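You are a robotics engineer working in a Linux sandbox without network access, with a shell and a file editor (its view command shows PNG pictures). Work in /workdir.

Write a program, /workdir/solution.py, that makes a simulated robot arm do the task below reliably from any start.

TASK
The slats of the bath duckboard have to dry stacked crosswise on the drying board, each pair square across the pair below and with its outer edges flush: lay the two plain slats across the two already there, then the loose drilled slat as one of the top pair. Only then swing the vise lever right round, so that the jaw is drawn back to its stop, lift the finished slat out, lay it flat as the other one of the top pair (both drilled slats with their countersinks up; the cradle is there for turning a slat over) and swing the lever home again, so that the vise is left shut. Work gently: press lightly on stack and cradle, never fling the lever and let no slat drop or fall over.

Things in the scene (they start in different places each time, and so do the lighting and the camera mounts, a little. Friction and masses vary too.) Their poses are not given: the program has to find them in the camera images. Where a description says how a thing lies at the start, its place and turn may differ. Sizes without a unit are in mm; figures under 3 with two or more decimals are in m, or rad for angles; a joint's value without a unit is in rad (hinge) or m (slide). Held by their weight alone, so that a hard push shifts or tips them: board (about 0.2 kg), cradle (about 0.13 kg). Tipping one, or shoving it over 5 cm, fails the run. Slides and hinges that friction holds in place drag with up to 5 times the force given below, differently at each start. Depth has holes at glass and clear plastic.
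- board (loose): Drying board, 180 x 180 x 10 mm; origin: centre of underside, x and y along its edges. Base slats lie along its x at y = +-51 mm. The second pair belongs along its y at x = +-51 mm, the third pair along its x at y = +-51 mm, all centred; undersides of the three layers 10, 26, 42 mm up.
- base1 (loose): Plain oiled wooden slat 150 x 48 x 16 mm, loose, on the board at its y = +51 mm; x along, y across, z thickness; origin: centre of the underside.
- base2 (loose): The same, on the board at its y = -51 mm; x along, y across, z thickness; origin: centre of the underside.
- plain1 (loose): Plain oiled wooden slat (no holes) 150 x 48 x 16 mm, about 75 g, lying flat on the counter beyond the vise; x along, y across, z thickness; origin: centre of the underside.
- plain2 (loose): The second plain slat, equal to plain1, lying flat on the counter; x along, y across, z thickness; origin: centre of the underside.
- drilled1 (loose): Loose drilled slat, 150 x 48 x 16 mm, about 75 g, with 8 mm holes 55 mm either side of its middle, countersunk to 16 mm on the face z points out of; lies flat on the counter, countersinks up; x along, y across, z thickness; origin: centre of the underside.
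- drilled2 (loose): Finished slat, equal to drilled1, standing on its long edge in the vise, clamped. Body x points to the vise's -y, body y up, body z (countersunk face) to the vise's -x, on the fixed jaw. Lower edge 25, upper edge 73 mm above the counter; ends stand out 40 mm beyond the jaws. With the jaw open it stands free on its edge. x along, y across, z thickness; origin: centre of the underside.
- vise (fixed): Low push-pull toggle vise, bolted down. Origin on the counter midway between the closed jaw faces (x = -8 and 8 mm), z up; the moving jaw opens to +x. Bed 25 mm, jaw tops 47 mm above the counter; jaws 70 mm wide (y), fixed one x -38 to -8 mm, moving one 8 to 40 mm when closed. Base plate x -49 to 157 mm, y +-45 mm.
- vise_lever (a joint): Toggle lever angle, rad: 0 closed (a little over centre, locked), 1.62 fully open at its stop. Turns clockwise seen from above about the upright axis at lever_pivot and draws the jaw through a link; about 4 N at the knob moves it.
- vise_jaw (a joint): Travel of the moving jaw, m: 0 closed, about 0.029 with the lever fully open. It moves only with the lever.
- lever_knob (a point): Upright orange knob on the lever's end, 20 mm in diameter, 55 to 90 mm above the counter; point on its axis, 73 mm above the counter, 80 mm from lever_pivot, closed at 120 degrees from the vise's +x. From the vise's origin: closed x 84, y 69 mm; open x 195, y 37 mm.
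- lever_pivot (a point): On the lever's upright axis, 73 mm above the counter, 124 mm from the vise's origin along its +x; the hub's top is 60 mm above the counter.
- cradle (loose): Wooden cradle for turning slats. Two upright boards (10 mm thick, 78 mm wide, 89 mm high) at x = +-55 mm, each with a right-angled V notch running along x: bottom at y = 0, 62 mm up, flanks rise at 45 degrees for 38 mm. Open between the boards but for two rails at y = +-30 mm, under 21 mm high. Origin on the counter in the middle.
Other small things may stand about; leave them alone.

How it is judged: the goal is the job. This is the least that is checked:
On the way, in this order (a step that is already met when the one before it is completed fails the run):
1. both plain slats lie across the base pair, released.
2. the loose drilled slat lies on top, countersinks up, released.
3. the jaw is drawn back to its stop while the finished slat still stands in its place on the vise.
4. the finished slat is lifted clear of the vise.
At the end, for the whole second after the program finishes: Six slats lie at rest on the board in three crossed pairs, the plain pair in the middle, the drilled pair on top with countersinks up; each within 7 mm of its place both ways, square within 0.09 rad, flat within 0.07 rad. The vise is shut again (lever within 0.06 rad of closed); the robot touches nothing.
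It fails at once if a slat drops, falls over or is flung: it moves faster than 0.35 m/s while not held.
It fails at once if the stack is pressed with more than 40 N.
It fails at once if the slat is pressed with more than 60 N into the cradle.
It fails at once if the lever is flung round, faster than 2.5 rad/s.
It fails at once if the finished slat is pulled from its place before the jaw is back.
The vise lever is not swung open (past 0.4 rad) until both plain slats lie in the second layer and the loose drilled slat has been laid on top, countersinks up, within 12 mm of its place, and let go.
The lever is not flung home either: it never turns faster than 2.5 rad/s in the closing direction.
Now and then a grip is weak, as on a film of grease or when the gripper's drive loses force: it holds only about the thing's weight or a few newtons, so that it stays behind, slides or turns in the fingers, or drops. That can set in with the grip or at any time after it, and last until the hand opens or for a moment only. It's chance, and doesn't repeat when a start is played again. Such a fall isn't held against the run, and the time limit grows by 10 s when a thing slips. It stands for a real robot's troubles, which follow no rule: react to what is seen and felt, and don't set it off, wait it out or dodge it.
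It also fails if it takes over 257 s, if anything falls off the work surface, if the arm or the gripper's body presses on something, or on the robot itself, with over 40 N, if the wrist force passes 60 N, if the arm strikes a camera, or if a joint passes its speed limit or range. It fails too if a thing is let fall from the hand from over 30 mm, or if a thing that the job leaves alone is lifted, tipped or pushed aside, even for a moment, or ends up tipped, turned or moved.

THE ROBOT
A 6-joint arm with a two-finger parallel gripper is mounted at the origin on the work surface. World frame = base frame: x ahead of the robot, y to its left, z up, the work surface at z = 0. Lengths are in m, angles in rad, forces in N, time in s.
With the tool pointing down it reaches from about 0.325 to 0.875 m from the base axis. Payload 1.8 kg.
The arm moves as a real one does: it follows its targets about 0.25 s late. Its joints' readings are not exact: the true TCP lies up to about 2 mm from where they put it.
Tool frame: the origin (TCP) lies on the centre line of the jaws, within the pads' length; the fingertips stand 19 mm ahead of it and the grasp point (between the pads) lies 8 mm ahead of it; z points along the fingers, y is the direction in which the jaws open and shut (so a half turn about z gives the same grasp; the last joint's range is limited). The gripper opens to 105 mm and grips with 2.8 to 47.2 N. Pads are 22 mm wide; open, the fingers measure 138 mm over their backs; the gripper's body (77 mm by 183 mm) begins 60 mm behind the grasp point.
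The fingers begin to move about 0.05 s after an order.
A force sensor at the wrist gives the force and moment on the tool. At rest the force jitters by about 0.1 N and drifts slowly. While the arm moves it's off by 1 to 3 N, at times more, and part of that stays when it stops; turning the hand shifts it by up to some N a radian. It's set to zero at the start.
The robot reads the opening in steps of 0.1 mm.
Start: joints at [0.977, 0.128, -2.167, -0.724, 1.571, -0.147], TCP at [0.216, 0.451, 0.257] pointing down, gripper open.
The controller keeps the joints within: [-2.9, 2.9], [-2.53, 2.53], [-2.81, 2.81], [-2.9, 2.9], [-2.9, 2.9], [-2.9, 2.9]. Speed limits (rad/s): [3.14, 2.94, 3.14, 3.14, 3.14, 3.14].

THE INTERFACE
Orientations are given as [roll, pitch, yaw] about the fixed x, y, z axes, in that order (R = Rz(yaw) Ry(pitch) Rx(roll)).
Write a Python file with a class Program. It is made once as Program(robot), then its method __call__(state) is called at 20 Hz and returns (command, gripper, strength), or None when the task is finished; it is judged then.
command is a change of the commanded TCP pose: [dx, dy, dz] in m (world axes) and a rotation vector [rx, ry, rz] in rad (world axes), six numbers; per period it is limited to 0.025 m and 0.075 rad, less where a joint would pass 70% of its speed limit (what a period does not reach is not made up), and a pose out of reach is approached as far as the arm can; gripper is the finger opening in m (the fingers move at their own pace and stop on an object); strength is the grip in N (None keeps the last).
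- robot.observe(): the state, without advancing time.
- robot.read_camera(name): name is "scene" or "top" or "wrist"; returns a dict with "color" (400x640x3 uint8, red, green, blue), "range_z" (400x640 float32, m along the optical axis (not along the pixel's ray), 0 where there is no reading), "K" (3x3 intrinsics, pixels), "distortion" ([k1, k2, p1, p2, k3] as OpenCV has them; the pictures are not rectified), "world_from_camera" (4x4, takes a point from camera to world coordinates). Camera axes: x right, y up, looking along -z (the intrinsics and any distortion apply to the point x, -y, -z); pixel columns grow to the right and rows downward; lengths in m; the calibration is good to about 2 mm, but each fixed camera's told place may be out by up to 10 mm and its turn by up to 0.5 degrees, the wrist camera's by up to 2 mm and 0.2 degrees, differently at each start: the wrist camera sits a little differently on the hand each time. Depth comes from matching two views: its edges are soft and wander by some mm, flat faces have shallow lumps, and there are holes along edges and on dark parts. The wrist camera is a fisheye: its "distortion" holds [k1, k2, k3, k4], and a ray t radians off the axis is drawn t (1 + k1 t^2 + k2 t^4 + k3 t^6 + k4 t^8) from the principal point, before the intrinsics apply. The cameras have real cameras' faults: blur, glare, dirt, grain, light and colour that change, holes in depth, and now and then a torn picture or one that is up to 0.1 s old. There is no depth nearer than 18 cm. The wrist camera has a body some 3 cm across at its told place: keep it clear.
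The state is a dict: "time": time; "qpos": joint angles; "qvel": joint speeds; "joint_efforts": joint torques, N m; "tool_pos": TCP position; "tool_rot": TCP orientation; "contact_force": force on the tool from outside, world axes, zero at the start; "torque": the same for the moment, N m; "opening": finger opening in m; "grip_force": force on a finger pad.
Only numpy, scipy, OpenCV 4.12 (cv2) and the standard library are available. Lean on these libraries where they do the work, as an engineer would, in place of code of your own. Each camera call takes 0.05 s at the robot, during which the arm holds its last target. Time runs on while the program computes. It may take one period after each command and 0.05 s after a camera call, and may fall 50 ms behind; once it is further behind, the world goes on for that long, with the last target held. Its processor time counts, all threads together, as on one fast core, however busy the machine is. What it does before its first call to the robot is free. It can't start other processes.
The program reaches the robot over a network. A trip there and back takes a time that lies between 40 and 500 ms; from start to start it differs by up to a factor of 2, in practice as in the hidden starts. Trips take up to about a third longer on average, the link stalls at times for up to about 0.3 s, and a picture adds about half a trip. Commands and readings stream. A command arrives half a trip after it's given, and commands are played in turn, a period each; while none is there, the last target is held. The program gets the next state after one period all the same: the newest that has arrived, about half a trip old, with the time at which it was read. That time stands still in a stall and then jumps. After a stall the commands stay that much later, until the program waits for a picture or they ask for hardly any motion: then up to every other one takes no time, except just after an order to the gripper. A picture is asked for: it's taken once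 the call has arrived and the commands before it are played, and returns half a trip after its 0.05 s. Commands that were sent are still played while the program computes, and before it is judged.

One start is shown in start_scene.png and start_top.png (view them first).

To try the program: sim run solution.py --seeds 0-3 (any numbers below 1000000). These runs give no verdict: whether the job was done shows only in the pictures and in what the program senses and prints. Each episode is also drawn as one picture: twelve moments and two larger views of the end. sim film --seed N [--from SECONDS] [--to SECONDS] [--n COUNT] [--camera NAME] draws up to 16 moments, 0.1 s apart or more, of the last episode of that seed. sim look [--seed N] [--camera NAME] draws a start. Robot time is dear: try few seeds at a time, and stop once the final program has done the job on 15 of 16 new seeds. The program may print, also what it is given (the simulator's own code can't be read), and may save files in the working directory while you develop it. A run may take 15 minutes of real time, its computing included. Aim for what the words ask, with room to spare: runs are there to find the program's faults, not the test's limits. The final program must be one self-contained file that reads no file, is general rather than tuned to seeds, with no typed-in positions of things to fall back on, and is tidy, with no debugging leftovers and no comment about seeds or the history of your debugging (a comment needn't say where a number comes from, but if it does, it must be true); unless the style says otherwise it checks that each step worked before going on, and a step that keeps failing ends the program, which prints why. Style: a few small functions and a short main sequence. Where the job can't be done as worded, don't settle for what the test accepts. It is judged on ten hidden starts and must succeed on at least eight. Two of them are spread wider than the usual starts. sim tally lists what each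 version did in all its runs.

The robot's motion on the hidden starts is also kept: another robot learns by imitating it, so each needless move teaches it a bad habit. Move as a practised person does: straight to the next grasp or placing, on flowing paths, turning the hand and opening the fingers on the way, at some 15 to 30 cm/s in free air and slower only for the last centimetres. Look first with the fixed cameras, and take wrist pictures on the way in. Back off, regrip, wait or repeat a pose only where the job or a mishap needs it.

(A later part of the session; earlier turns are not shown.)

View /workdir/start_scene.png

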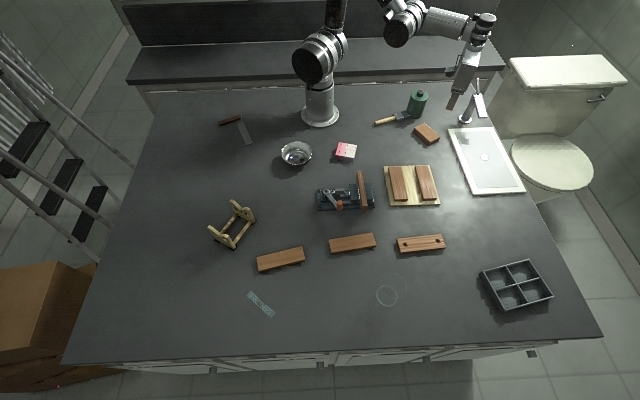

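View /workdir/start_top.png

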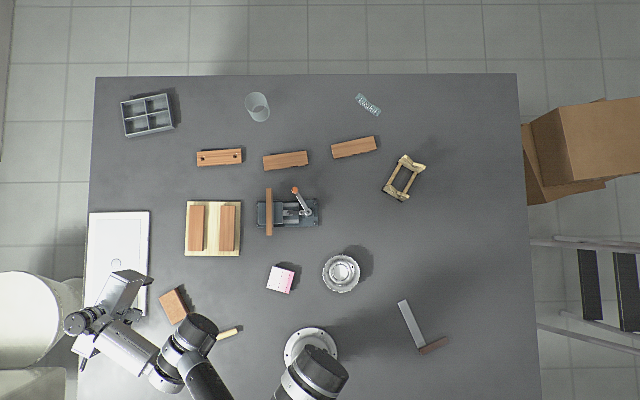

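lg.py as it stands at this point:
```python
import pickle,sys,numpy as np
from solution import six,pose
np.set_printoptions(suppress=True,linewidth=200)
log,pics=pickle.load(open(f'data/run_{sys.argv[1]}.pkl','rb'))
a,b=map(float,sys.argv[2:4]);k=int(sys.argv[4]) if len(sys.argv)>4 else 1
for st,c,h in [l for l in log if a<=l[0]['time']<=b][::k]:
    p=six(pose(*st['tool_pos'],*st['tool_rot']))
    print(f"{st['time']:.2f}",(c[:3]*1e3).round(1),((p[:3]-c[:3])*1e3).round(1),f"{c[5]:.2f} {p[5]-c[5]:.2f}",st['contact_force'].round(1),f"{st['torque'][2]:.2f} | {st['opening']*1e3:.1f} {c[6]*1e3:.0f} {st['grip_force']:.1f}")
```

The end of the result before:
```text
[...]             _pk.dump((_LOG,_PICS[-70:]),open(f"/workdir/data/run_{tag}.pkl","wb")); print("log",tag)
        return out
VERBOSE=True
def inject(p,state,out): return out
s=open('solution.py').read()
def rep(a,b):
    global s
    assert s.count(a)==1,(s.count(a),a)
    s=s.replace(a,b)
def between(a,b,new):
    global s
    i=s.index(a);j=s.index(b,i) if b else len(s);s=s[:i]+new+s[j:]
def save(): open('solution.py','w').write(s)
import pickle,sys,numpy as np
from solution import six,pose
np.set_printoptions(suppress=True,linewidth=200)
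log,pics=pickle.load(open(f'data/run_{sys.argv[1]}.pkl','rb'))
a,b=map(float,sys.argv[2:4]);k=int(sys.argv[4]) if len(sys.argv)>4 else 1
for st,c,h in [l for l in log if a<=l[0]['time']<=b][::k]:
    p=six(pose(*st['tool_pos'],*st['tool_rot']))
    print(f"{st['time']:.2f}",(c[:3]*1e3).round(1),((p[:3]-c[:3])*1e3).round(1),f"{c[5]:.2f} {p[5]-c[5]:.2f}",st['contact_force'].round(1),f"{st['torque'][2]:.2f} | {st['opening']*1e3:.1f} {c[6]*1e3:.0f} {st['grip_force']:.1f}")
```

```bash
cd /workdir && cat t12.py ov.py; python -c "
import pickle
log,pics=pickle.load(open('data/run_3886_129.pkl','rb'))
print([(p['name'],round(p['t'],2)) for p in pics]); print(log[-1][0]['time'])"; sim tally | tail -30
```

```text
from ov import *
np.set_printoptions(precision=1,suppress=True,linewidth=200)
ds=View.depth_scale;last=[]
def d(self,r,dep):
    k=ds(self,r,dep);last[:]=[(k[200,[100,320,540]]-1)*100];return k
View.depth_scale=d
for tag in ('3886_129','3851_389','3649_500','3857_307','3898_324'):
    log,pics=load(tag);t=np.array([l[0]['time'] for l in log]);P=np.array([l[0]['tool_pos'] for l in log])
    C=[f[1] for p in pics for f in p.get('fits',[]) if len(f[0])==12][0]
    ip=[i for i,p in enumerate(pics) if p['name']=='wrist' and p['shot']['world_from_camera'][2,2]<.8]
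    for p in pics[ip[0]-1:ip[-1]+1]:
        v=View('wrist',p['shot']);i=np.searchsorted(t,p['t']);vel=(P[min(i+1,len(t)-1)]-P[i])/(t[min(i+1,len(t)-1)]-t[i]+1e-9)
        if p['shot']['world_from_camera'][2,2]>.8:
            C2=locate(v,'c',CRADLE,C,0);print(tag,p['t'],'cradle',(inv(C)@C2)[:2,3]*1e3,'vel',vel*1e3,last);continue
        sg=np.sign(apply(inv(C),v.T[:3,3])[1]);roll=-sg*np.pi/4
        S=C@pose(0,np.sin(2*roll)*.032/8**.5,.062+.064/8**.5,roll=roll)@pose(z=.008)
        q=apply(inv(S),v.cloud.reshape(-1,3));q=q[(abs(q[:,0])<.06)&(abs(q[:,1])<.014)&(abs(q[:,2])<.02)]
        pl=np.linalg.lstsq(np.c_[q[:,:2],np.ones(len(q))],q[:,2],rcond=None)[0]
        T,s=snap(v,strip(WIDTH),S@pose(z=pl[2]-THICK))
        C2,s2=snap(v,CRADLE[:2],C)
        print('   ',p['t'],'sg',sg,'plane',pl*1e3,'xy',(inv(S)@T)[:2,3]*1e3,round(s,2),'rails',(inv(C)@C2)[:2,3]*1e3,round(s2,2),'vel',vel*1e3,last)
import pickle,sys,numpy as np,cv2
from solution import *
def load(tag):
    log,pics=pickle.load(open(f'data/run_{tag}.pkl','rb'))
    for p in pics:
        s=p['shot']
        if s['color'].ndim==1:
            s['color']=cv2.imdecode(s['color'],1);s['range_z']=np.float32(cv2.imdecode(s['range_z'],-1))/1e4
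    return log,pics
def draw(p,fits=None,k=1.5):
    v=View(p['name'],p['shot']);im=cv2.resize(p['shot']['color'][...,::-1],None,fx=k,fy=k,interpolation=cv2.INTER_CUBIC)
    im=np.uint8(255*(im/255.)**.7)
    for m,T,s in (fits if fits is not None else p.get('fits',[])):
        P=apply(inv(v.T)@T,outline([Box(*b) for b in m])[0])
        px=v.lens.projectPoints(P.reshape(-1,1,3),np.zeros(3),np.zeros(3),v.K,v.D)[0][:,0]
        for u in np.round((px+.5)*k-.5).astype(int): cv2.circle(im,tuple(map(int,u)),1,(0,255,0) if len(m)>1 else (255,255,0),-1)
    cv2.putText(im,f"{p['t']:.1f}",(int(130*k),25),0,.8,(0,255,255),2)
    return im
def sheet(ims,n,path='m.png'):
    ims=list(ims);ims+=[0*ims[0]]*(-len(ims)%n)
    cv2.imwrite(path,np.vstack([np.hstack(ims[i:i+n]) for i in range(0,len(ims),n)]))
if __name__=='__main__':
    log,pics=load(sys.argv[1]);a,b=map(float,sys.argv[2:4])
    sheet([draw(p)[:,180:820] for p in pics if a<=p['t']<=b],3)
[('top', 0.0), ('scene', 0.0), ('wrist', 3.86), ('wrist', 9.28), ('wrist', 11.01), ('wrist', 15.03), ('wrist', 19.49), ('wrist', 19.86), ('wrist', 20.23)]
20.2333
versions 1-1: 1 runs
version 2, cap.py: 16 runs, on seeds 2-17; peak wrist force 0 N, highest fall 0 mm, largest shift of a thing to be left alone 0 mm
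version 3, tour.py: 2 runs, on seeds 1,8; peak wrist force 16 N, highest fall 0 mm, largest shift of a thing to be left alone 0 mm
version 4, dev.py: 2 runs, on seeds 1,4; peak wrist force 50 N, highest fall 72 mm, largest shift of a thing to be left alone 0 mm
version 5, dev.py: 1 runs, on seeds 1; peak wrist force 39 N, highest fall 0 mm, largest shift of a thing to be left alone 0 mm
version 6, dev.py: 2 runs, on seeds 1,6; peak wrist force 27 N, highest fall 10 mm, largest shift of a thing to be left alone 0 mm
version 7, dev.py: 2 runs, on seeds 20-21; peak wrist force 60 N, highest fall 103 mm, largest shift of a thing to be left alone 0 mm
version 8, dev.py: 2 runs, on seeds 20,22; peak wrist force 18 N, highest fall 97 mm, largest shift of a thing to be left alone 3 mm
version 9, dev.py: 1 runs, on seeds 20; peak wrist force 37 N, highest fall 76 mm, largest shift of a thing to be left alone 0 mm
version 10, dev.py: 1 runs, on seeds 23; peak wrist force 6 N, highest fall 1 mm, largest shift of a thing to be left alone 0 mm
version 11, dev.py: 4 runs, on seeds 30-33; peak wrist force 20 N, highest fall 2 mm, largest shift of a thing to be left alone 0 mm
version 12, solution.py as it stands: 4 runs, on seeds 100-103; peak wrist force 62 N, highest fall 0 mm, largest shift of a thing to be left alone 0 mm
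version 13, dev.py: 2 runs, on seeds 101,103; peak wrist force 18 N, highest fall 0 mm, largest shift of a thing to be left alone 0 mm
```

```bash
cd /workdir && python t12.py; python lg.py 3886_129 6.5 20.3 3; python ov.py 3886_129 9 20
```

View /workdir/m.png

```text
3886_129 15.025 cradle [-0.  0.] vel [ -1.1 -37.1 -65.6] [array([1.1, 0.8, 0.6])]
    19.4917 sg -1.0 plane [-5.8 40.2  5.4] xy [-0.5 -5.8] 0.83 rails [ 0. -0.] 0.0 vel [ -7.5 -14.7 -46.7] [array([0.6, 0.3, 0. ])]
    19.8583 sg -1.0 plane [-7.1 27.1  5.4] xy [-0.9 -5.9] 0.86 rails [ 0. -0.] 0.0 vel [-28.1 -32.1 -40.5] [array([0.5, 0.3, 0. ])]
    20.2333 sg -1.0 plane [-10.1  36.5   5.3] xy [-0.8 -5.8] 0.87 rails [ 0. -0.] 0.0 vel [0. 0. 0.] [array([ 0.6,  0.3, -0. ])]
3851_389 43.8917 cradle [0.1 0.3] vel [  2.2 -40.3 -64.2] [array([-0.1, -0.5, -0.9])]
    48.7667 sg -1.0 plane [ 0.5 22.7  2.1] xy [ 1.1 -2.6] 0.83 rails [-0.  -3.4] 0.56 vel [-16.6  -5.4 -45.6] [array([-0.8, -1.3, -1.7])]
3649_500 44.85 cradle [-0.1  1.1] vel [ 11.1 -48.9 -49.9] [array([0.4, 0.3, 0.2])]
    49.8417 sg -1.0 plane [-0.4 14.5  0.3] xy [-0.9 -0.5] 0.81 rails [-0.  -0.7] 0.55 vel [  5.1 -20.2 -50.1] [array([0.3, 0.1, 0. ])]
3857_307 3.8583 cradle [-32. -12.] vel [ 19.1 -18.6 -82.8] [array([ 0.1, -0.1, -0.2])]
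    6.8583 sg -1.0 plane [0. 0. 0.] xy [-0. -0.] 0.0 rails [0. 0.] 0.0 vel [  2.7  -0.2 124.6] [array([-0.1, -0.3, -0.5])]
    9.3583 sg -1.0 plane [0. 0. 0.] xy [-0. -0.] 0.0 rails [0. 0.] 0.0 vel [-20.6 -18.1 -84.2] [array([ 0.1, -0.2, -0.5])]
    12.2083 sg -1.0 plane [0. 0. 0.] xy [-0. -0.] 0.0 rails [0. 0.] 0.0 vel [  0.5   0.5 148.7] [array([ 0.1, -0.2, -0.5])]
3857_307 15.35 cradle [-33.6   0.3] vel [  5.9 -23.1 -95.3] [array([-0.1, -0.1, -0.2])]
3857_307 20.7917 cradle [-32. -12.] vel [ -26.6   21.2 -103. ] [array([ 0.2, -0. , -0.2])]
3857_307 23.7333 cradle [-32. -12.] vel [  0.1  -0.1 152.6] [array([ 0.2, -0. , -0.2])]
3857_307 25.525 cradle [-32. -12.] vel [ 14.   -2.6 -94.8] [array([ 0.1, -0.1, -0.4])]
3857_307 29.9667 cradle [-32. -12.] vel [-69.   10.5 -47.5] [array([ 0.4,  0.1, -0.3])]
3857_307 33.1333 cradle [-32. -12.] vel [  0.   -0.1 151.6] [array([ 0.4,  0.1, -0.2])]
3857_307 35.175 cradle [ 0.  -1.1] vel [ 33.8 -25.3 -65.7] [array([ 0.2, -0. , -0.3])]
3857_307 40.4083 cradle [ -4.5 -13.8] vel [ -0.7   0.4 155.9] [array([ 0.3,  0. , -0.3])]
3857_307 42.1583 cradle [  4. -12.] vel [ -9.2  18.8 -94.2] [array([ 0.4,  0. , -0.3])]
3857_307 46.6 cradle [ 0.1 -0.4] vel [  1.8 -44.5 -66.1] [array([ 0.3, -0.1, -0.4])]
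    51.5917 sg -1.0 plane [-0.8 18.5  2.7] xy [-1.5 -2.9] 0.83 rails [-0.  -3.7] 0.53 vel [  3.2 -19.4 -51.9] [array([-0.5, -1. , -1.4])]
3898_324 51.125 cradle [-0.  -0.3] vel [-14.1 -18.9 -81.2] [array([ 0.5,  0.2, -0.2])]
    56.1 sg -1.0 plane [ 7.9 10.2  1.6] xy [-1.9 -2.1] 0.82 rails [ 0.  -2.2] 0.54 vel [  9.9 -19.2 -52.2] [array([-0.2, -0.6, -1.1])]
6.53 [ 571.1 -120.6   81. ] [ 2.3 44.7  1. ] -0.33 0.48 [ 7.8  4.8 -0.1] 0.06 | 19.8 8 7.0
6.68 [ 566.9 -130.6   81. ] [ 8.  44.5  1.1] -0.46 0.48 [14.4  6.9 -3.9] 0.02 | 19.8 8 7.0
6.83 [ 561.5 -139.9   81. ] [13.3 43.2  1.2] -0.60 0.48 [16.4  5.1 -4. ] 0.00 | 19.8 8 7.0
6.98 [ 554.8 -148.4   81. ] [18.4 40.9  1.4] -0.73 0.48 [17.5  3.6 -3.6] 0.01 | 19.8 8 7.0
7.12 [ 547.1 -155.9   81. ] [24.  38.3  1.4] -0.87 0.48 [6.5 3.7 3.2] 0.02 | 19.8 8 7.0
7.28 [ 538.4 -162.3   81. ] [28.9 34.1  0.6] -1.00 0.48 [ 4.4  4.5 14. ] 0.11 | 19.8 8 7.0
7.43 [ 528.9 -167.4   81. ] [33.1 29.9 -0.1] -1.14 0.48 [ 9.1  0.6 12.3] 0.09 | 19.8 8 7.0
7.58 [ 525.  -169.1   81. ] [30.3 22.9 -0.1] -1.19 0.39 [16.5 -5.   5.4] 0.06 | 19.8 8 7.0
7.73 [ 523.3 -169.8   81. ] [23.7 15.6 -0.1] -1.21 0.28 [16.2 -7.4  3. ] 0.09 | 19.8 8 7.0
7.88 [ 521.6 -170.4   81. ] [16.9 10.1 -0.1] -1.24 0.18 [ 14.7 -10.9   2.6] 0.10 | 19.8 8 7.0
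8.03 [ 519.9 -171.    81. ] [12.4  7.2 -0.1] -1.26 0.12 [ 14.  -10.6   4. ] 0.10 | 19.8 8 7.0
8.18 [ 518.1 -171.5   81. ] [10.8  6.  -0.2] -1.28 0.09 [ 13.8 -11.5   4.6] 0.09 | 19.8 8 7.0
8.33 [ 527.9 -165.8   80.8] [-0.5 -0.1  0. ] -1.21 -0.01 [20.6 -8.2  0.1] 0.10 | 22.0 39 7.0
8.48 [ 525.5 -165.7   95.1] [ -1.7   0.8 -16.1] -1.23 -0.00 [ 2.8 -3.3 -0.8] 0.16 | 34.1 39 0.0
8.62 [ 525.5 -165.7  133.7] [ -1.6   0.7 -54.6] -1.23 0.01 [ 3.3 -2.8  0.4] 0.16 | 38.6 39 0.0
8.78 [ 525.5 -165.7  172.2] [ -1.8   0.8 -92.8] -1.23 0.01 [ 3.1 -3.3 -0.4] 0.16 | 38.9 39 0.0
8.93 [ 525.5 -165.7  192.6] [  -1.4    0.4 -101.4] -1.23 0.01 [ 3.1 -3.4 -1.2] 0.17 | 38.9 39 0.0
9.08 [ 525.5 -165.7  203.8] [ -0.9   0.2 -85.1] -1.23 0.00 [ 4.2 -3.6  0.2] 0.16 | 38.9 39 0.0
9.22 [ 525.5 -165.7  215.1] [  0.1  -0.3 -63.2] -1.23 0.00 [ 3.9 -3.8  0. ] 0.16 | 38.9 39 0.0
9.51 [ 521.7 -136.5  217. ] [  3.9 -29.5 -21.7] -1.05 -0.18 [ 3.6 -2.9  0.3] 0.16 | 38.9 38 0.0
9.67 [ 518.  -107.3  219. ] [  6.8 -58.5 -17.2] -0.87 -0.36 [ 3.2 -3.1 -0.1] 0.17 | 38.2 37 0.0
9.82 [514.2 -78.1 220.9] [ 10.2 -82.7 -11.8] -0.70 -0.50 [ 2.9 -4.2  1.6] 0.15 | 37.4 37 0.0
9.96 [510.5 -48.8 222.8] [ 16.5 -97.7  -3.3] -0.52 -0.58 [ 4.5 -2.8  0.9] 0.14 | 36.8 36 0.0
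10.12 [506.7 -19.6 224.8] [  17.3 -100.1   -1.6] -0.34 -0.60 [ 3.3 -2.9 -0.5] 0.12 | 36.0 35 0.0
10.26 [503.    9.6 226.7] [  17.8 -102.5   -1.5] -0.16 -0.62 [ 4.6 -2.1 -0.7] 0.11 | 35.4 34 0.0
10.41 [500.5  29.1 223.8] [ 16.8 -92.8   3.5] -0.04 -0.56 [ 3.6 -1.5  1.4] 0.09 | 34.6 34 0.0
10.57 [500.5  29.1 211.3] [ 13.  -61.9  18.1] -0.04 -0.37 [ 3.7 -1.6 -0.7] 0.07 | 34.1 34 0.0
10.72 [500.5  29.1 198.8] [  9.5 -33.5  32.3] -0.04 -0.20 [ 3.5 -1.4 -0.7] 0.06 | 34.0 34 0.0
10.87 [500.5  29.1 186.3] [  5.  -12.5  41.8] -0.04 -0.08 [ 2.9 -0.8 -0.6] 0.04 | 34.0 34 0.0
11.01 [500.3  29.2 168.9] [ 4.3 -4.1 54.9] -0.04 -0.03 [ 3.1 -0.4  0.6] 0.04 | 34.0 34 0.0
11.28 [499.9  29.4 141.4] [ 1.  -0.9 55.3] -0.04 -0.00 [ 1.8 -1.  -0.3] 0.03 | 34.0 34 0.0
11.43 [499.4  29.7 114. ] [ 2.1 -0.8 76.9] -0.04 0.00 [ 2.4 -0.4  1.4] 0.04 | 34.0 34 0.0
11.57 [499.4  29.7  99. ] [ 2.4 -0.6 78. ] -0.04 0.00 [ 2.1 -0.   1.2] 0.04 | 34.0 34 0.0
11.72 [499.4  29.7  84. ] [ 2.3 -0.5 70.4] -0.04 0.00 [ 2.3 -1.3  1.3] 0.03 | 34.0 34 0.0
11.88 [499.4  29.7  74. ] [ 1.5 -0.2 53.8] -0.04 0.00 [ 1.5 -0.6  0.5] 0.04 | 34.0 34 0.0
12.03 [499.4  29.7  74. ] [ 0.8 -0.1 34.4] -0.04 0.00 [ 2.8 -0.3  0.5] 0.04 | 34.0 34 0.0
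12.18 [499.4  29.7  74. ] [ 0.6 -0.1 18.8] -0.04 0.00 [ 2.6 -0.5  0.9] 0.03 | 34.0 34 0.0
12.33 [499.4  29.7  74. ] [0.2 0.2 7. ] -0.04 0.00 [ 3.1 -0.3  0.1] 0.04 | 34.0 34 0.0
12.48 [499.4  29.7  74. ] [0.2 0.3 2.5] -0.04 0.00 [ 2.5 -0.4  0.1] 0.04 | 33.7 22 0.0
12.63 [499.4  29.7  74. ] [0.6 0.3 2. ] -0.04 0.00 [ 2.6 -0.5  0. ] 0.04 | 23.8 10 0.0
12.78 [499.1  29.   76. ] [ 1.1  0.8 -0. ] -0.04 0.00 [-0.4 -8.8  4.8] -0.01 | 16.0 2 10.0
12.93 [498.8  28.3  89. ] [  1.5   1.5 -13. ] -0.04 0.00 [-0.7 -8.8  5.1] -0.00 | 16.0 2 10.0
13.08 [498.8  28.3 116. ] [  1.5   1.5 -40. ] -0.04 0.00 [-0.7 -9.   5. ] -0.01 | 16.0 2 10.0
13.23 [498.8  28.3 143. ] [  1.3   1.5 -66.7] -0.04 0.00 [ 3.7 -8.4 -1.3] 0.02 | 16.0 2 10.0
13.38 [498.8  28.3 170. ] [ -0.7   1.8 -86.4] -0.04 0.00 [ 2.7 -6.9 -1.6] 0.02 | 16.0 2 10.0
13.53 [484.   -7.7 177.9] [ 12.6  38.2 -76.3] -0.14 0.10 [ 2.3 -1.   0. ] 0.02 | 16.0 2 10.0
13.68 [469.2 -43.7 185.9] [ 25.2  74.4 -59.1] -0.24 0.20 [ 2.  -0.2 -1.6] 0.04 | 16.0 2 10.0
13.82 [454.4 -79.7 193.8] [ 38.3 107.7 -44.1] -0.34 0.29 [2.5 0.5 0.4] 0.03 | 16.0 2 10.0
13.97 [ 439.6 -115.7  201.8] [ 50.3 123.7 -31.8] -0.44 0.33 [2.8 0.1 0.2] 0.04 | 16.0 2 10.0
14.13 [ 424.8 -151.6  209.7] [ 52.4 126.3 -28.7] -0.53 0.34 [ 2.9 -1.8 -0.9] 0.06 | 16.0 2 10.0
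14.28 [ 410.  -187.6  217.7] [ 54.2 129.2 -28.6] -0.63 0.35 [ 3.  -0.3  0.1] 0.06 | 16.0 2 10.0
14.43 [ 400.1 -211.6  218.8] [ 49.2 115.2 -21.1] -0.70 0.31 [ 3.9 -0.8 -0.8] 0.07 | 16.0 2 10.0
14.57 [ 400.1 -211.6  206.3] [35.7 81.1 -1. ] -0.70 0.22 [ 2.2 -1.3 -0.2] 0.08 | 16.0 2 10.0
14.72 [ 400.1 -211.6  193.8] [19.6 47.3 16.9] -0.70 0.13 [ 1.  -2.7 -0.6] 0.09 | 16.0 2 10.0
14.88 [ 400.1 -211.6  181.3] [ 7.4 22.2 30.8] -0.70 0.06 [ 3.5 -1.  -1.2] 0.10 | 16.0 2 10.0
15.03 [ 401.5 -215.4  170.4] [ 2.2 12.2 40.7] -0.70 0.02 [ 3.3 -1.8 -0.6] 0.09 | 16.0 2 10.0
15.30 [ 405.4 -226.7  162.4] [-3.2 16.8 30. ] -0.70 0.00 [ 3.3 -1.5 -0.8] 0.10 | 16.0 2 10.0
15.44 [ 409.3 -238.   154.5] [-7.2 26.9 32.1] -0.69 -0.01 [ 3.8 -1.7 -0.5] 0.09 | 16.0 2 10.0
15.60 [ 413.2 -249.3  146.6] [-10.   35.5  29.4] -0.69 -0.00 [ 3.6 -0.8 -0.7] 0.10 | 16.0 2 10.0
15.74 [ 417.2 -260.6  138.7] [-12.   40.3  27.4] -0.69 -0.00 [ 3.5 -1.   0.8] 0.11 | 16.0 2 10.0
15.90 [ 417.2 -260.6  129.7] [-10.3  31.6  26.1] -0.69 -0.00 [ 2.3 -2.   0.6] 0.12 | 16.0 2 10.0
16.05 [ 417.2 -260.6  120.7] [-6.6 20.8 26.9] -0.69 0.00 [ 3.  -1.7 -0.1] 0.13 | 16.0 2 10.0
16.20 [ 417.2 -260.6  111.7] [-3.7 10.6 28.1] -0.69 0.00 [ 3.2 -2.1  0.6] 0.12 | 16.0 2 10.0
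16.34 [ 417.2 -260.6  107.5] [-2.4  5.  24.9] -0.69 -0.00 [ 3.2 -1.1  0.8] 0.13 | 16.0 2 10.0
16.50 [ 417.2 -260.6  104.7] [-1.6  3.4 18.5] -0.69 -0.00 [ 3.  -1.1  1.4] 0.12 | 16.0 2 10.0
16.64 [ 417.2 -260.6  103.8] [-0.7  2.4 12.2] -0.69 -0.00 [ 3.2 -2.   1.7] 0.11 | 16.0 2 10.0
16.80 [ 417.2 -260.6  102.9] [-0.   1.2  7.4] -0.69 -0.00 [ 3.2 -2.   2.2] 0.15 | 16.0 2 10.0
16.94 [ 418.2 -260.2  108.1] [0. 0. 0.] -0.69 0.00 [ 0.6  0.1 12.7] 0.62 | 16.0 34 10.0
17.09 [ 416.  -263.   111.4] [ 2.7  2.5 -4.3] -0.69 -0.00 [ 3.1 -0.4  1.5] 0.17 | 20.0 34 0.0
17.25 [ 409.6 -271.4  121.3] [  9.   11.  -14.5] -0.69 -0.00 [ 3.2 -1.2  1.6] 0.15 | 33.2 34 0.0
17.40 [ 398.2 -285.   138.9] [ 20.5  24.4 -31.8] -0.69 -0.00 [ 3.6 -1.7  1.5] 0.13 | 34.0 34 0.0
17.55 [ 386.8 -298.6  156.5] [ 28.7  37.5 -46.8] -0.69 -0.00 [ 3.6 -1.1  0.6] 0.15 | 34.0 34 0.0
17.69 [ 400.1 -282.2  161.5] [ 10.5  14.4 -43.2] -0.69 -0.00 [ 4.4 -1.4  1.4] 0.13 | 34.0 38 0.0
17.85 [ 413.4 -265.8  166.5] [-11.5 -13.5 -33.9] -0.69 -0.00 [ 4.9 -1.4  1.5] 0.14 | 37.3 41 0.0
18.00 [ 426.6 -249.3  171.5] [-31.3 -39.1 -23.6] -0.69 -0.00 [ 3.  -1.7  1.4] 0.15 | 41.0 45 0.0
18.15 [ 439.9 -232.9  176.5] [-42.9 -58.  -17. ] -0.69 -0.01 [ 2.4 -1.4  1. ] 0.11 | 44.6 49 0.0
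18.30 [ 453.2 -216.5  181.5] [-46.4 -61.4 -17. ] -0.69 -0.01 [ 3.  -2.3  1.5] 0.14 | 48.4 52 0.0
18.45 [ 466.5 -200.1  186.5] [-47.4 -61.8 -17.6] -0.69 -0.01 [ 4.4 -1.8  1.7] 0.11 | 52.1 56 0.0
18.60 [ 479.7 -183.7  191.5] [-50.9 -59.2 -21. ] -0.69 -0.01 [ 3.2 -3.2 -0. ] 0.11 | 55.8 60 0.0
18.75 [ 493.  -167.2  196.6] [-49.5 -61.  -19.2] -0.69 -0.01 [ 3.4 -2.8  0.7] 0.08 | 59.5 64 0.0
18.90 [ 500.  -158.6  196.9] [-42.8 -54.  -11.8] -0.69 -0.02 [ 2.7 -3.  -0.5] 0.06 | 63.2 66 0.0
19.04 [ 494.4 -165.4  188.1] [-23.9 -32.2   4.4] -0.69 -0.02 [ 3.8 -2.6  0.1] 0.04 | 65.8 66 0.0
19.19 [ 488.8 -172.2  179.3] [-5.1 -9.5 17.8] -0.69 -0.02 [ 2.5 -2.5 -0.9] -0.00 | 66.0 66 0.0
19.35 [ 483.1 -179.   170.4] [ 9.9  8.5 28.1] -0.69 -0.01 [ 3.2 -2.3 -2. ] -0.01 | 66.0 66 0.0
19.49 [ 479.4 -183.6  164.5] [14.1 14.  29.8] -0.69 -0.01 [ 2.2 -2.8 -1. ] -0.04 | 66.0 66 0.0
19.77 [ 479.4 -183.6  164.5] [10.  11.4 15.7] -0.69 0.00 [ 2.1 -2.9 -1. ] -0.03 | 66.0 66 0.0
20.03 [ 479.4 -183.6  164.5] [3.6 5.1 5.2] -0.69 0.00 [ 2.9 -3.1 -1.2] -0.03 | 66.0 66 0.0
20.18 [ 479.4 -183.6  164.5] [1.3 2.  2.1] -0.69 0.00 [ 2.3 -2.8 -1. ] -0.03 | 66.0 66 0.0
```

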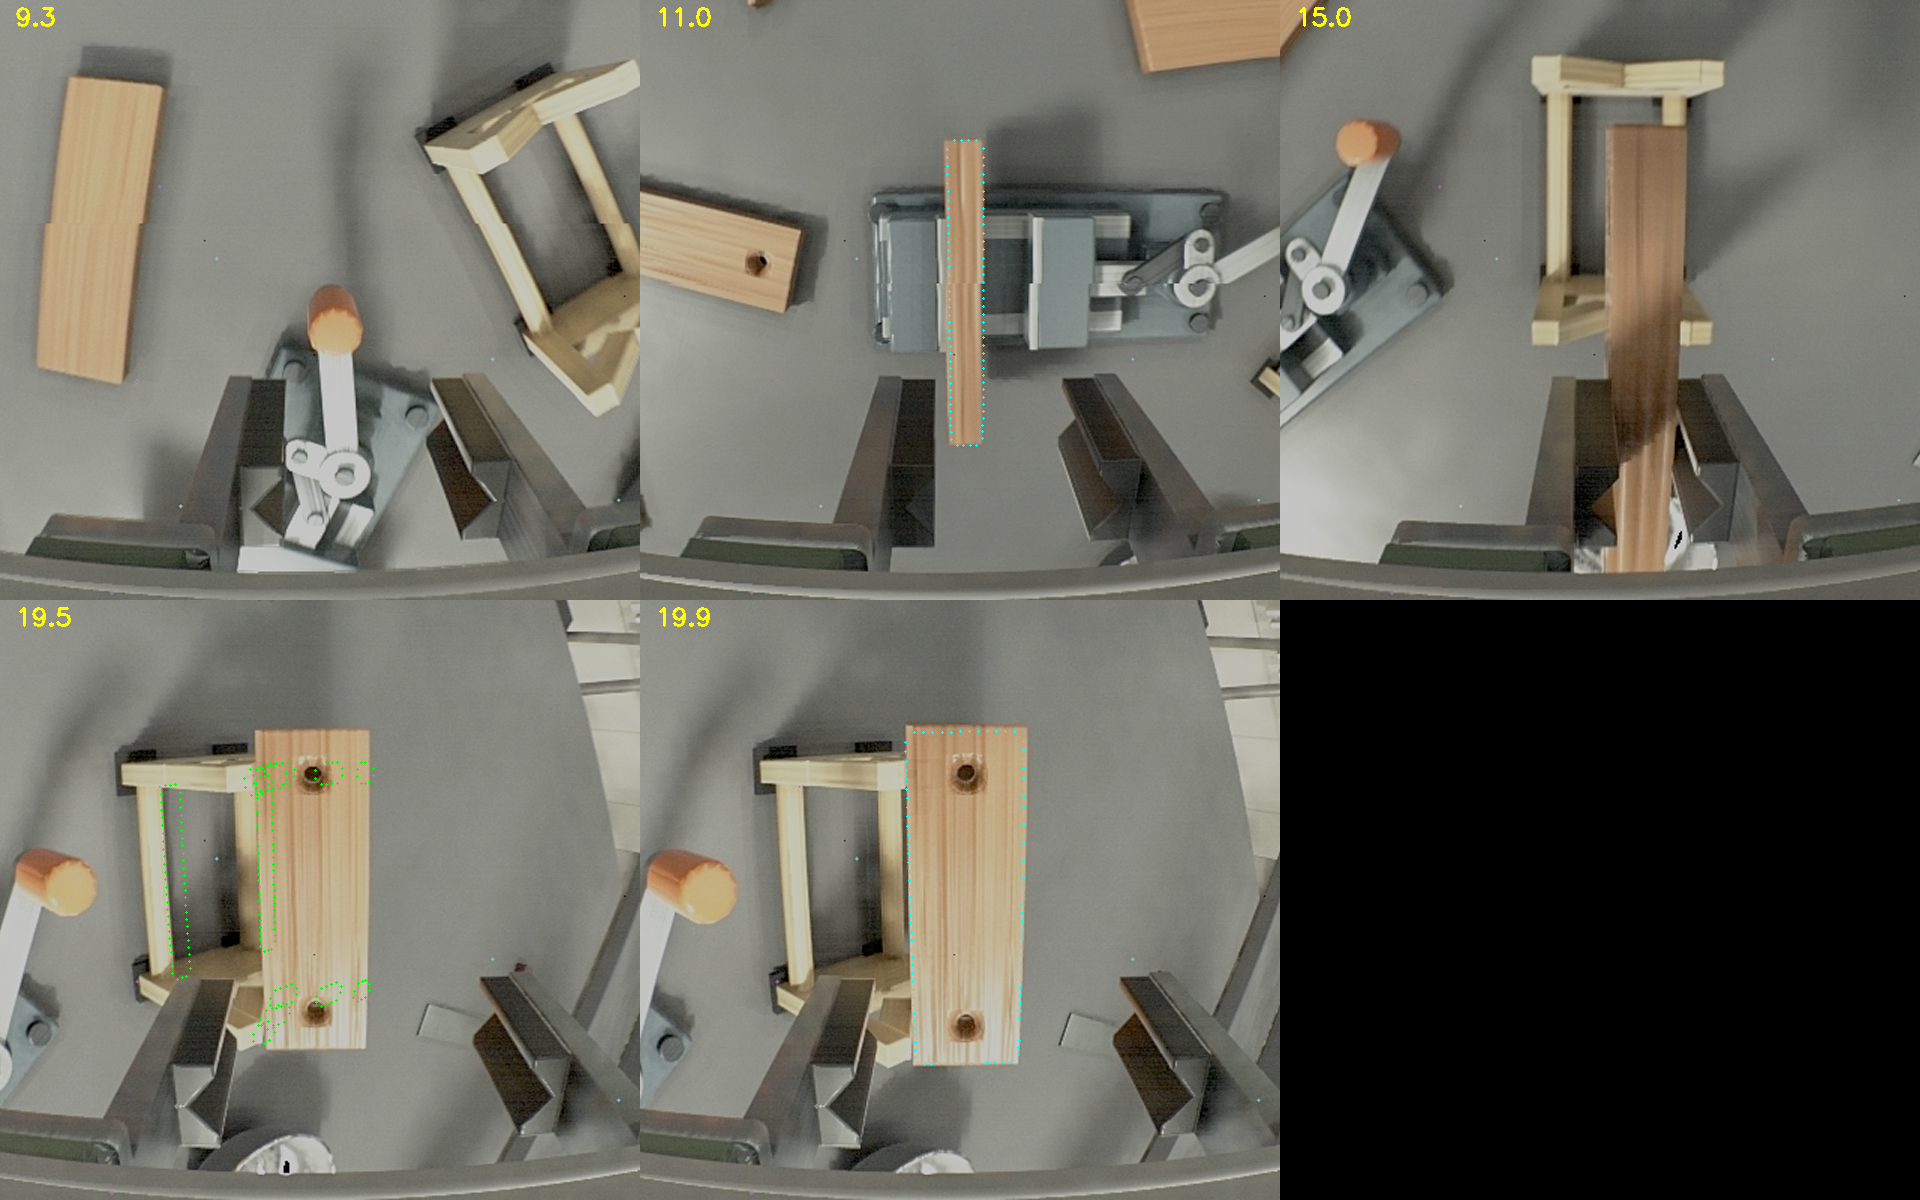

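```bash
cd /workdir && cat > t13.py <<'E'
from ov import *
ims=[]
for tag in ('3886_129','3851_389','3649_500','3898_324'):
    log,pics=load(tag)
    C=[f[1] for p in pics for f in p.get('fits',[]) if len(f[0])==12][0]
    ip=[i for i,p in enumerate(pics) if p['name']=='wrist' and p['shot']['world_from_camera'][2,2]<.8 and p['t']>(15 if tag=='3886_129' else 40)]
    p=pics[ip[0]-1];v=View('wrist',p['shot'])
    C2=locate(v,'c',CRADLE,C,0);print(snap(v,CRADLE,C2)[1],(inv(C2)@snap(v,CRADLE[:2],C2)[0])[:2,3]*1e3)
    ims.append(draw(p,[([tuple(b) for b in CRADLE],C2,0)],3)[50:800,600:1300])
sheet(ims,2)
E
python t13.py
```

View /workdir/m.png

```text
0.5089285714285714 [ 0.00012087 -0.09922295]
0.5535714285714286 [-0.00028221 -0.24465146]
0.5357142857142857 [-5.46277698e-05 -3.94018095e-02]
0.5758928571428571 [-0.0003243  -0.26428607]
```

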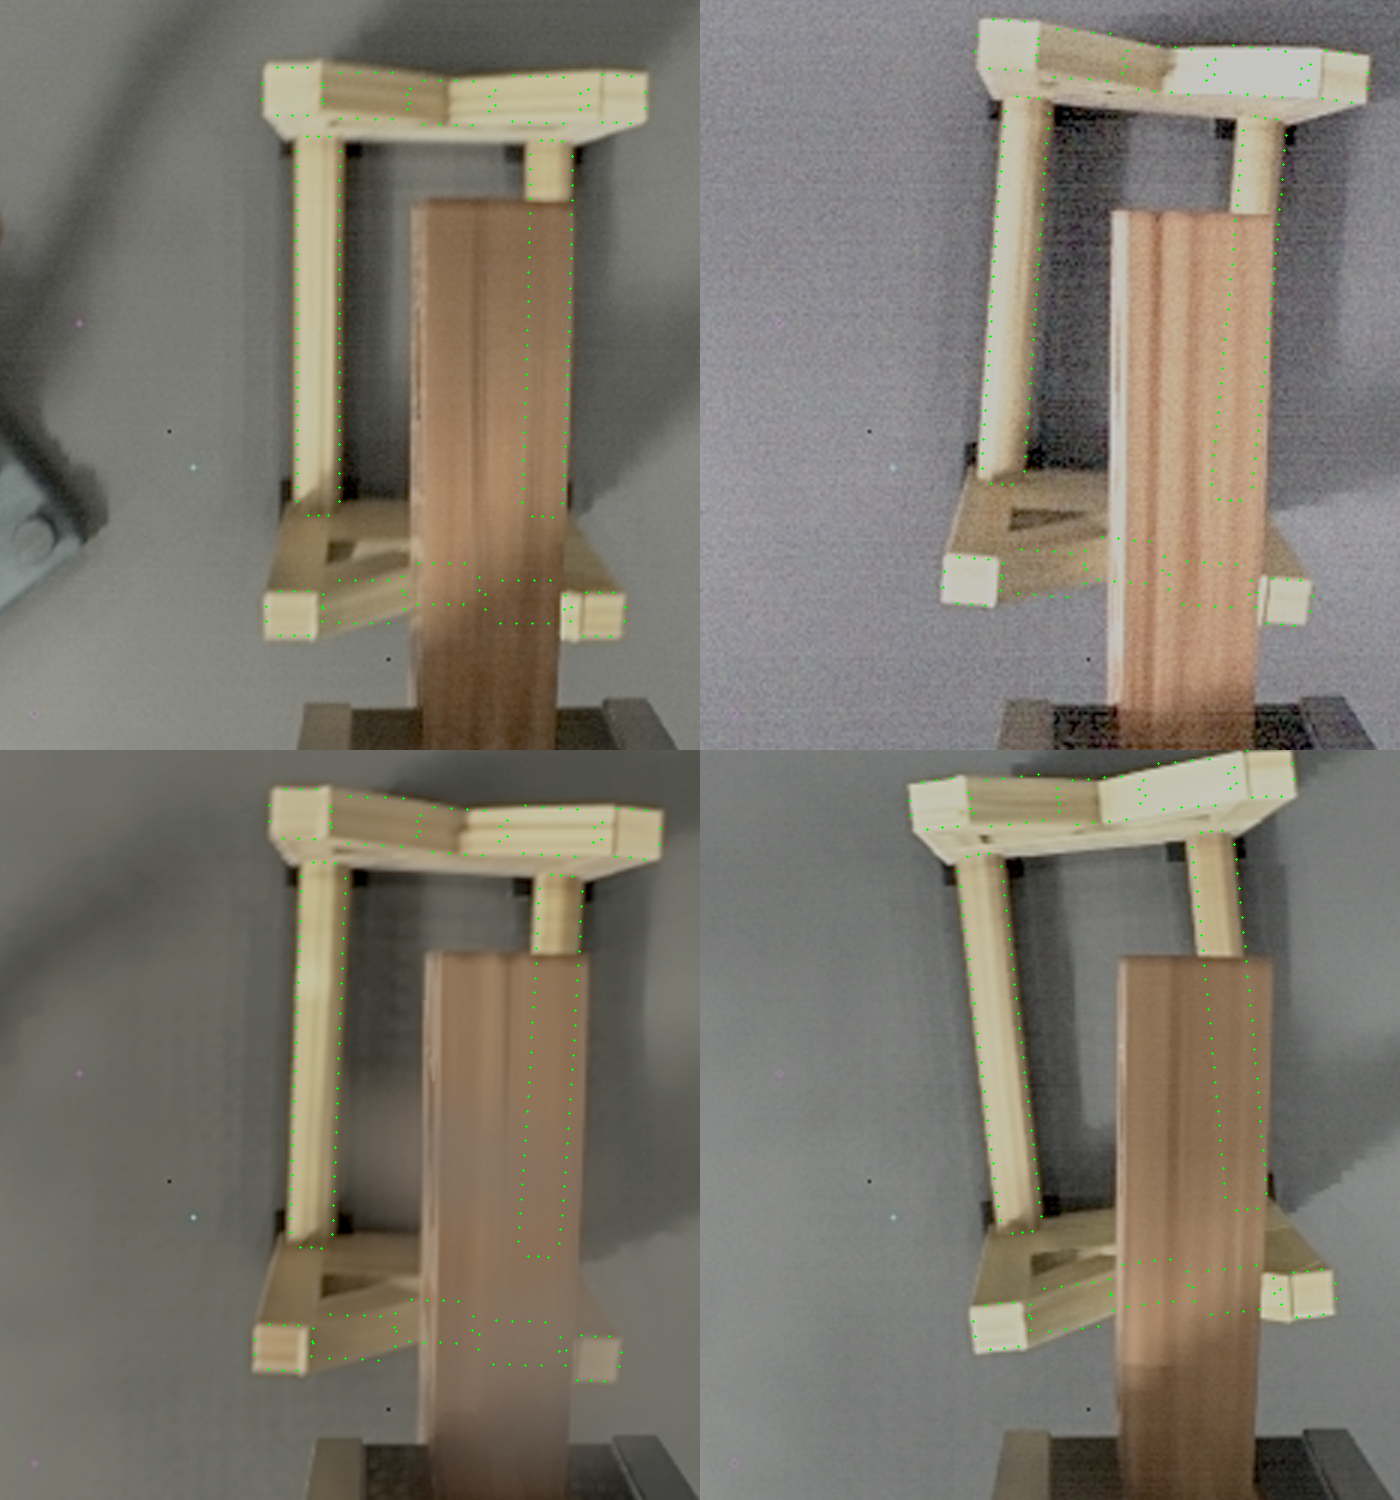

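```bash
cd /workdir && cat > t14.py <<'E'
from ov import *
np.set_printoptions(precision=1,suppress=True,linewidth=200)
for tag in sys.argv[1:]:
    log,pics=load(tag)
    C=[f[1] for p in pics for f in p.get('fits',[]) if len(f[0])==12][0]
    if 0: pass
    ev=[i for i in range(1,len(log)) if bool(log[i][2])!=bool(log[i-1][2]) and abs(log[i][1][3]-np.pi)>.5]
    for e in ev[:3]:
        print(tag,'release' if log[e-1][2] else 'grasp')
        f0=log[e-12][0]['contact_force']
        for st,c,h in log[e-7:e+7]:
            print(f"  {st['time']:.2f}",apply(inv(C),c[:3])*1e3,apply(inv(C),st['tool_pos'])*1e3,f"{c[3]:.2f}",C[:3,:3].T@(st['contact_force']-f0),f"{st['opening']*1e3:.1f} {st['grip_force']:.1f}")
E
python t14.py 3886_129 3851_389 3649_500 3898_324
```

```text
3886_129 release
  16.59 [ -0.6  30.4 104.1] [  2.3  28.8 118.1] 3.93 [-0.2  0.3  0.2] 16.0 10.0
  16.64 [ -0.6  30.4 103.8] [  1.5  29.  116.1] 3.93 [-0.6  0.8  0.9] 16.0 10.0
  16.69 [ -0.6  30.4 103.5] [  1.   29.1 114. ] 3.93 [-0.7  0.8  1. ] 16.0 10.0
  16.75 [ -0.6  30.4 103.2] [  0.5  29.3 111.9] 3.93 [-0.4  1.3  1.2] 16.0 10.0
  16.80 [ -0.6  30.4 102.9] [  0.2  29.5 110.3] 3.93 [-0.6  0.7  1.4] 16.0 10.0
  16.85 [ -0.6  30.4 102.6] [ -0.1  29.6 109. ] 3.93 [-0.4  1.   1.1] 16.0 10.0
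  16.89 [ -0.6  30.4 102.3] [ -0.5  29.5 108.5] 3.93 [0.3 0.7 5. ] 16.0 10.0
  16.94 [ -1.1  29.5 108.1] [ -1.1  29.5 108.1] 3.93 [ 2.8  0.8 11.9] 16.0 10.0
  16.99 [ -1.1  29.5 108.1] [ -1.7  29.4 108.1] 3.93 [ 3.9  0.7 15.8] 16.0 10.0
  17.05 [ -1.1  29.5 108.1] [ -2.2  29.4 108. ] 3.93 [ 1.8  0.2 13.2] 16.2 4.4
  17.09 [ -1.2  33.  111.4] [ -1.7  29.4 107.2] 3.93 [ 0.5 -0.5  0.7] 20.0 0.0
  17.15 [ -1.4  36.5 114.7] [ -1.6  29.4 106.8] 3.93 [-0.   0.5  0.7] 28.6 0.0
  17.20 [ -1.5  40.1 118. ] [ -1.6  29.4 106.8] 3.93 [-0.   0.3  0.6] 32.0 0.0
  17.25 [ -1.6  43.6 121.3] [ -1.6  29.4 106.8] 3.93 [-0.1  0.1  0.8] 33.2 0.0
3851_389 release
  45.83 [ -0.7  30.5 102.1] [ -0.4  29.9 107.3] 3.93 [0.8 0.3 1.4] 16.0 10.0
  45.87 [ -0.7  30.5 101.8] [ -0.6  30.  106.9] 3.93 [0.7 0.8 1.8] 16.0 10.0
  45.92 [ -0.7  30.5 101.5] [ -0.8  30.  106.4] 3.93 [0.7 0.9 2.2] 16.0 10.0
  45.97 [ -0.7  30.5 101.2] [ -0.8  30.1 106.1] 3.93 [0.6 0.8 2.2] 16.0 10.0
  46.02 [ -0.7  30.5 100.9] [ -0.8  30.1 105.7] 3.93 [0.6 0.6 2.2] 16.0 10.0
  46.07 [ -0.7  30.5 100.6] [ -0.8  30.1 105.3] 3.93 [0.5 0.7 2.4] 16.0 10.0
  46.12 [ -0.7  30.5 100.3] [ -0.8  30.1 104.9] 3.93 [0.4 0.7 2.1] 16.0 10.0
  46.17 [ -0.8  30.1 104.6] [ -0.8  30.1 104.6] 3.93 [1.  1.5 3.7] 16.0 10.0
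  46.22 [ -0.8  30.1 104.6] [ -0.9  30.  104.5] 3.93 [1.3 1.4 4.6] 16.0 10.0
  46.27 [ -0.8  30.1 104.6] [ -1.   30.  104.3] 3.93 [1.1 1.7 5.8] 16.0 10.0
  46.33 [ -0.8  33.6 107.9] [ -0.7  30.  103.6] 3.93 [0.5 0.2 1.7] 21.2 0.0
  46.37 [ -0.8  37.1 111.2] [ -0.6  30.  103.3] 3.93 [0.7 0.  0.8] 27.6 0.0
  46.42 [ -0.7  40.6 114.4] [ -0.7  30.  103.3] 3.93 [ 0.5 -0.1  1.3] 31.7 0.0
  46.48 [ -0.7  44.1 117.7] [ -0.7  30.  103.4] 3.93 [0.6 0.1 1.2] 33.2 0.0
3851_389 grasp
  50.19 [ 1.4 -1.2 93.3] [ 1.9 -4.1 95.6] 2.36 [-0.1  0.5  0.3] 66.0 0.0
  50.24 [ 1.4 -1.2 93.3] [ 1.7 -3.3 95.2] 2.36 [-0.2  0.5  0.4] 66.0 0.0
  50.29 [ 1.4 -1.2 93.3] [ 1.6 -2.9 94.9] 2.36 [-0.2  0.2  0.7] 63.6 0.0
  50.34 [ 1.4 -1.2 93.3] [ 1.5 -2.5 94.9] 2.36 [-0.2  0.   0.7] 60.2 0.0
  50.40 [ 1.4 -1.2 93.3] [ 1.5 -2.3 94.8] 2.36 [-0.2  0.   0.7] 55.8 0.0
  50.44 [ 1.4 -1.2 93.3] [ 1.5 -2.2 94.6] 2.36 [-0.2  0.3  0.7] 52.4 0.0
  50.49 [ 1.4 -1.2 93.3] [ 1.4 -1.9 94.7] 2.36 [2.5 1.4 7.6] 48.5 3.2
  50.54 [ 1.4 -1.2 95.3] [ 1.1 -1.8 95. ] 2.36 [ 0.2 -0.   1.8] 47.9 10.0
  50.60 [ 1.5 -1.3 97.3] [ 1.1 -1.8 95. ] 2.36 [ 0.1 -0.4  2.5] 47.9 10.0
  50.64 [  1.5  -1.3 102.8] [ 1.1 -1.8 95. ] 2.36 [ 0.  -0.4  2.2] 47.9 10.0
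  50.69 [  1.5  -1.3 108.3] [ 1.1 -1.8 95. ] 2.36 [-0.2 -0.3  2.1] 47.9 10.0
  50.74 [  1.5  -1.3 117.5] [ 1.1 -1.8 95. ] 2.36 [-0.2 -0.3  2.2] 47.9 10.0
  50.80 [  1.5  -1.3 126.6] [ 1.1 -1.8 95. ] 2.36 [-0.2 -0.4  2.2] 47.9 10.0
  50.85 [  1.5  -1.3 135.8] [ 1.1 -1.8 95. ] 2.36 [-0.2 -0.4  2.2] 47.9 10.0
3649_500 release
  46.94 [ -0.6  30.4 101.2] [ -1.3  30.2 106.2] 3.93 [-0.2  0.3 -0.3] 16.0 10.0
  46.99 [ -0.6  30.4 100.9] [ -1.5  30.3 105.9] 3.93 [-0.1  0.1 -0.2] 16.0 10.0
  47.04 [ -0.6  30.4 100.6] [ -1.5  30.3 105.6] 3.93 [-0.2  0.4 -0.2] 16.0 10.0
  47.09 [ -0.6  30.4 100.3] [ -1.7  30.4 105.4] 3.93 [-0.   0.8  0.4] 16.0 10.0
  47.14 [ -0.6  30.4 100. ] [ -1.8  30.5 105.1] 3.93 [-0.   1.1  0.6] 16.0 10.0
  47.19 [-0.6 30.4 99.7] [ -1.9  30.5 104.8] 3.93 [-0.2  1.   0.8] 16.0 10.0
  47.24 [-0.6 30.4 99.4] [ -1.9  30.6 104.5] 3.93 [0.  0.9 1.3] 16.0 10.0
  47.29 [ -2.1  30.6 104.3] [ -2.1  30.6 104.3] 3.93 [1.  0.8 3.8] 16.0 10.0
  47.34 [ -2.1  30.6 104.3] [ -2.2  30.6 104.2] 3.93 [1.2 0.8 4.8] 16.0 10.0
  47.39 [ -2.1  30.6 104.3] [ -2.4  30.6 104.1] 3.93 [1.2 0.2 6.3] 16.0 10.0
  47.44 [ -2.1  34.1 107.7] [ -2.3  30.6 103.6] 3.93 [ 0.5 -0.   0.1] 19.1 0.0
  47.49 [ -2.1  37.6 111.1] [ -2.2  30.5 103.3] 3.93 [0.1 0.1 0.2] 26.3 0.0
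  47.54 [ -2.1  41.2 114.4] [ -2.2  30.6 103.4] 3.93 [-0.1  0.2  0.8] 31.3 0.0
  47.59 [ -2.2  44.7 117.8] [ -2.3  30.5 103.4] 3.93 [-0.3  0.1  0.8] 33.0 0.0
3649_500 grasp
  51.27 [-0.9 -0.4 94.1] [-1.1 -3.5 96.4] 2.36 [-0.2  0.1 -0.5] 66.0 0.0
  51.33 [-0.9 -0.4 94.1] [-1.1 -2.7 96.1] 2.36 [-0.3  0.2 -0. ] 66.0 0.0
  51.38 [-0.9 -0.4 94.1] [-1.2 -2.2 95.9] 2.36 [-0.5  0.1 -0.3] 64.0 0.0
  51.42 [-0.9 -0.4 94.1] [-1.2 -1.8 95.9] 2.36 [-0.4  0.  -0.2] 60.6 0.0
  51.48 [-0.9 -0.4 94.1] [-1.3 -1.6 95.9] 2.36 [-0.4 -0.2 -0.2] 56.9 0.0
  51.52 [-0.9 -0.4 94.1] [-1.2 -1.5 95.9] 2.36 [-0.5 -0.1 -0.2] 52.9 0.0
  51.58 [-0.9 -0.4 94.1] [-1.2 -1.4 95.8] 2.36 [-0.7 -1.  -0.6] 49.0 0.4
  51.62 [-0.9 -0.5 96.1] [-1.1 -1.3 95.6] 2.36 [-0.4 -0.6 -0.1] 47.9 10.0
  51.67 [-1.  -0.5 98.1] [-1.1 -1.2 95.5] 2.36 [-0.5 -0.4 -0.1] 47.9 10.0
  51.73 [ -1.   -0.5 103.6] [-1.1 -1.2 95.4] 2.36 [-0.4 -0.6  0.5] 47.9 10.0
  51.77 [ -1.   -0.5 109.1] [-1.1 -1.2 95.4] 2.36 [-0.1 -0.6  0.9] 47.9 10.0
  51.83 [ -1.   -0.5 118.3] [-1.1 -1.2 95.4] 2.36 [-0.2 -0.8  1.2] 47.9 10.0
  51.88 [ -1.   -0.5 127.4] [-1.1 -1.1 95.4] 2.36 [-0.6 -0.8  0.9] 47.9 10.0
  51.92 [ -1.   -0.5 136.6] [-1.1 -1.1 95.4] 2.36 [-0.6 -0.8  0.4] 47.9 10.0
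3898_324 release
  53.20 [ -0.7  30.7 101.4] [ -1.7  30.7 106.4] 3.93 [ 0.  -0.4 -0. ] 16.1 9.9
  53.25 [ -0.7  30.7 101.1] [ -1.8  30.8 106.1] 3.93 [-0.2 -0.4  0.2] 16.1 9.9
  53.30 [ -0.7  30.7 100.8] [ -1.9  30.9 105.8] 3.93 [-0.2 -0.2  0.2] 16.1 9.9
  53.34 [ -0.7  30.7 100.5] [ -2.1  31.  105.6] 3.93 [-0.1 -0.1  0.5] 16.1 9.9
  53.40 [ -0.7  30.7 100.2] [ -2.3  31.  105.3] 3.93 [0.1 0.2 1.5] 16.1 9.9
  53.45 [-0.7 30.7 99.9] [ -2.4  31.1 105.1] 3.93 [0.4 0.4 2.6] 16.1 9.9
  53.50 [-0.7 30.7 99.6] [ -2.5  31.2 104.8] 3.93 [0.5 0.2 2.5] 16.0 9.9
  53.55 [ -2.6  31.3 104.6] [ -2.6  31.3 104.6] 3.92 [0.8 0.5 3.2] 16.0 10.0
  53.59 [ -2.6  31.3 104.6] [ -2.6  31.3 104.4] 3.92 [1.2 0.3 4. ] 16.0 10.0
  53.65 [ -2.6  31.3 104.6] [ -2.8  31.4 104.1] 3.92 [0.8 1.  1.5] 16.2 0.0
  53.70 [ -2.5  34.8 107.9] [ -2.5  31.2 103.6] 3.92 [ 0.  -0.1  1. ] 21.2 0.0
  53.75 [ -2.5  38.3 111.2] [ -2.   30.9 103.2] 3.92 [ 0.  -0.4  0.9] 28.6 0.0
  53.80 [ -2.4  41.8 114.5] [ -1.9  30.8 103.1] 3.92 [-0.1 -0.4  0.7] 32.0 0.0
  53.85 [ -2.4  45.3 117.8] [ -1.8  30.8 103.1] 3.92 [ 0.  -0.2  0.7] 33.2 0.0
3898_324 grasp
  57.52 [-1.4 -0.5 94.1] [-1.9 -3.2 96.3] 2.36 [-0.2 -1.  -0.3] 66.0 0.0
  57.58 [-1.4 -0.5 94.1] [-1.9 -2.5 96. ] 2.36 [ 0.2 -1.   0. ] 65.8 0.0
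  57.62 [-1.4 -0.5 94.1] [-2.  -2.1 96. ] 2.36 [-0.5 -1.1 -0. ] 63.1 0.0
  57.67 [-1.4 -0.5 94.1] [-2.  -1.8 95.9] 2.36 [-0.1 -1.1  0.1] 59.6 0.0
  57.73 [-1.4 -0.5 94.1] [-2.  -1.5 95.9] 2.36 [-0.1 -1.2 -0.1] 55.8 0.0
  57.77 [-1.4 -0.5 94.1] [-1.9 -1.4 95.8] 2.36 [ 0.1 -1.1 -0. ] 51.8 0.0
  57.83 [-1.4 -0.5 94.1] [-1.9 -1.3 95.7] 2.36 [-0.3 -2.5 -1.1] 47.9 4.9
  57.88 [-1.4 -0.5 96.1] [-1.8 -1.2 95.6] 2.36 [ 0.1 -1.7  0.7] 47.9 10.0
  57.92 [-1.4 -0.6 98.1] [-1.9 -1.2 95.6] 2.36 [ 0.6 -1.7  1.6] 47.9 10.0
  57.98 [ -1.4  -0.6 103.6] [-1.9 -1.1 95.6] 2.36 [ 0.7 -1.8  2.3] 47.9 10.0
  58.02 [ -1.4  -0.6 109.1] [-1.9 -1.1 95.6] 2.36 [-0.  -1.9  2. ] 47.9 10.0
  58.08 [ -1.4  -0.6 118.2] [-1.9 -1.1 95.6] 2.36 [-0.  -2.2  2.5] 47.9 10.0
  58.12 [ -1.4  -0.6 127.4] [-1.9 -1.1 95.6] 2.36 [-0.2 -2.2  2.6] 47.9 10.0
  58.17 [ -1.4  -0.6 136.6] [-1.9 -1.  95.6] 2.36 [-0.2 -2.2  2.7] 47.9 10.0
```

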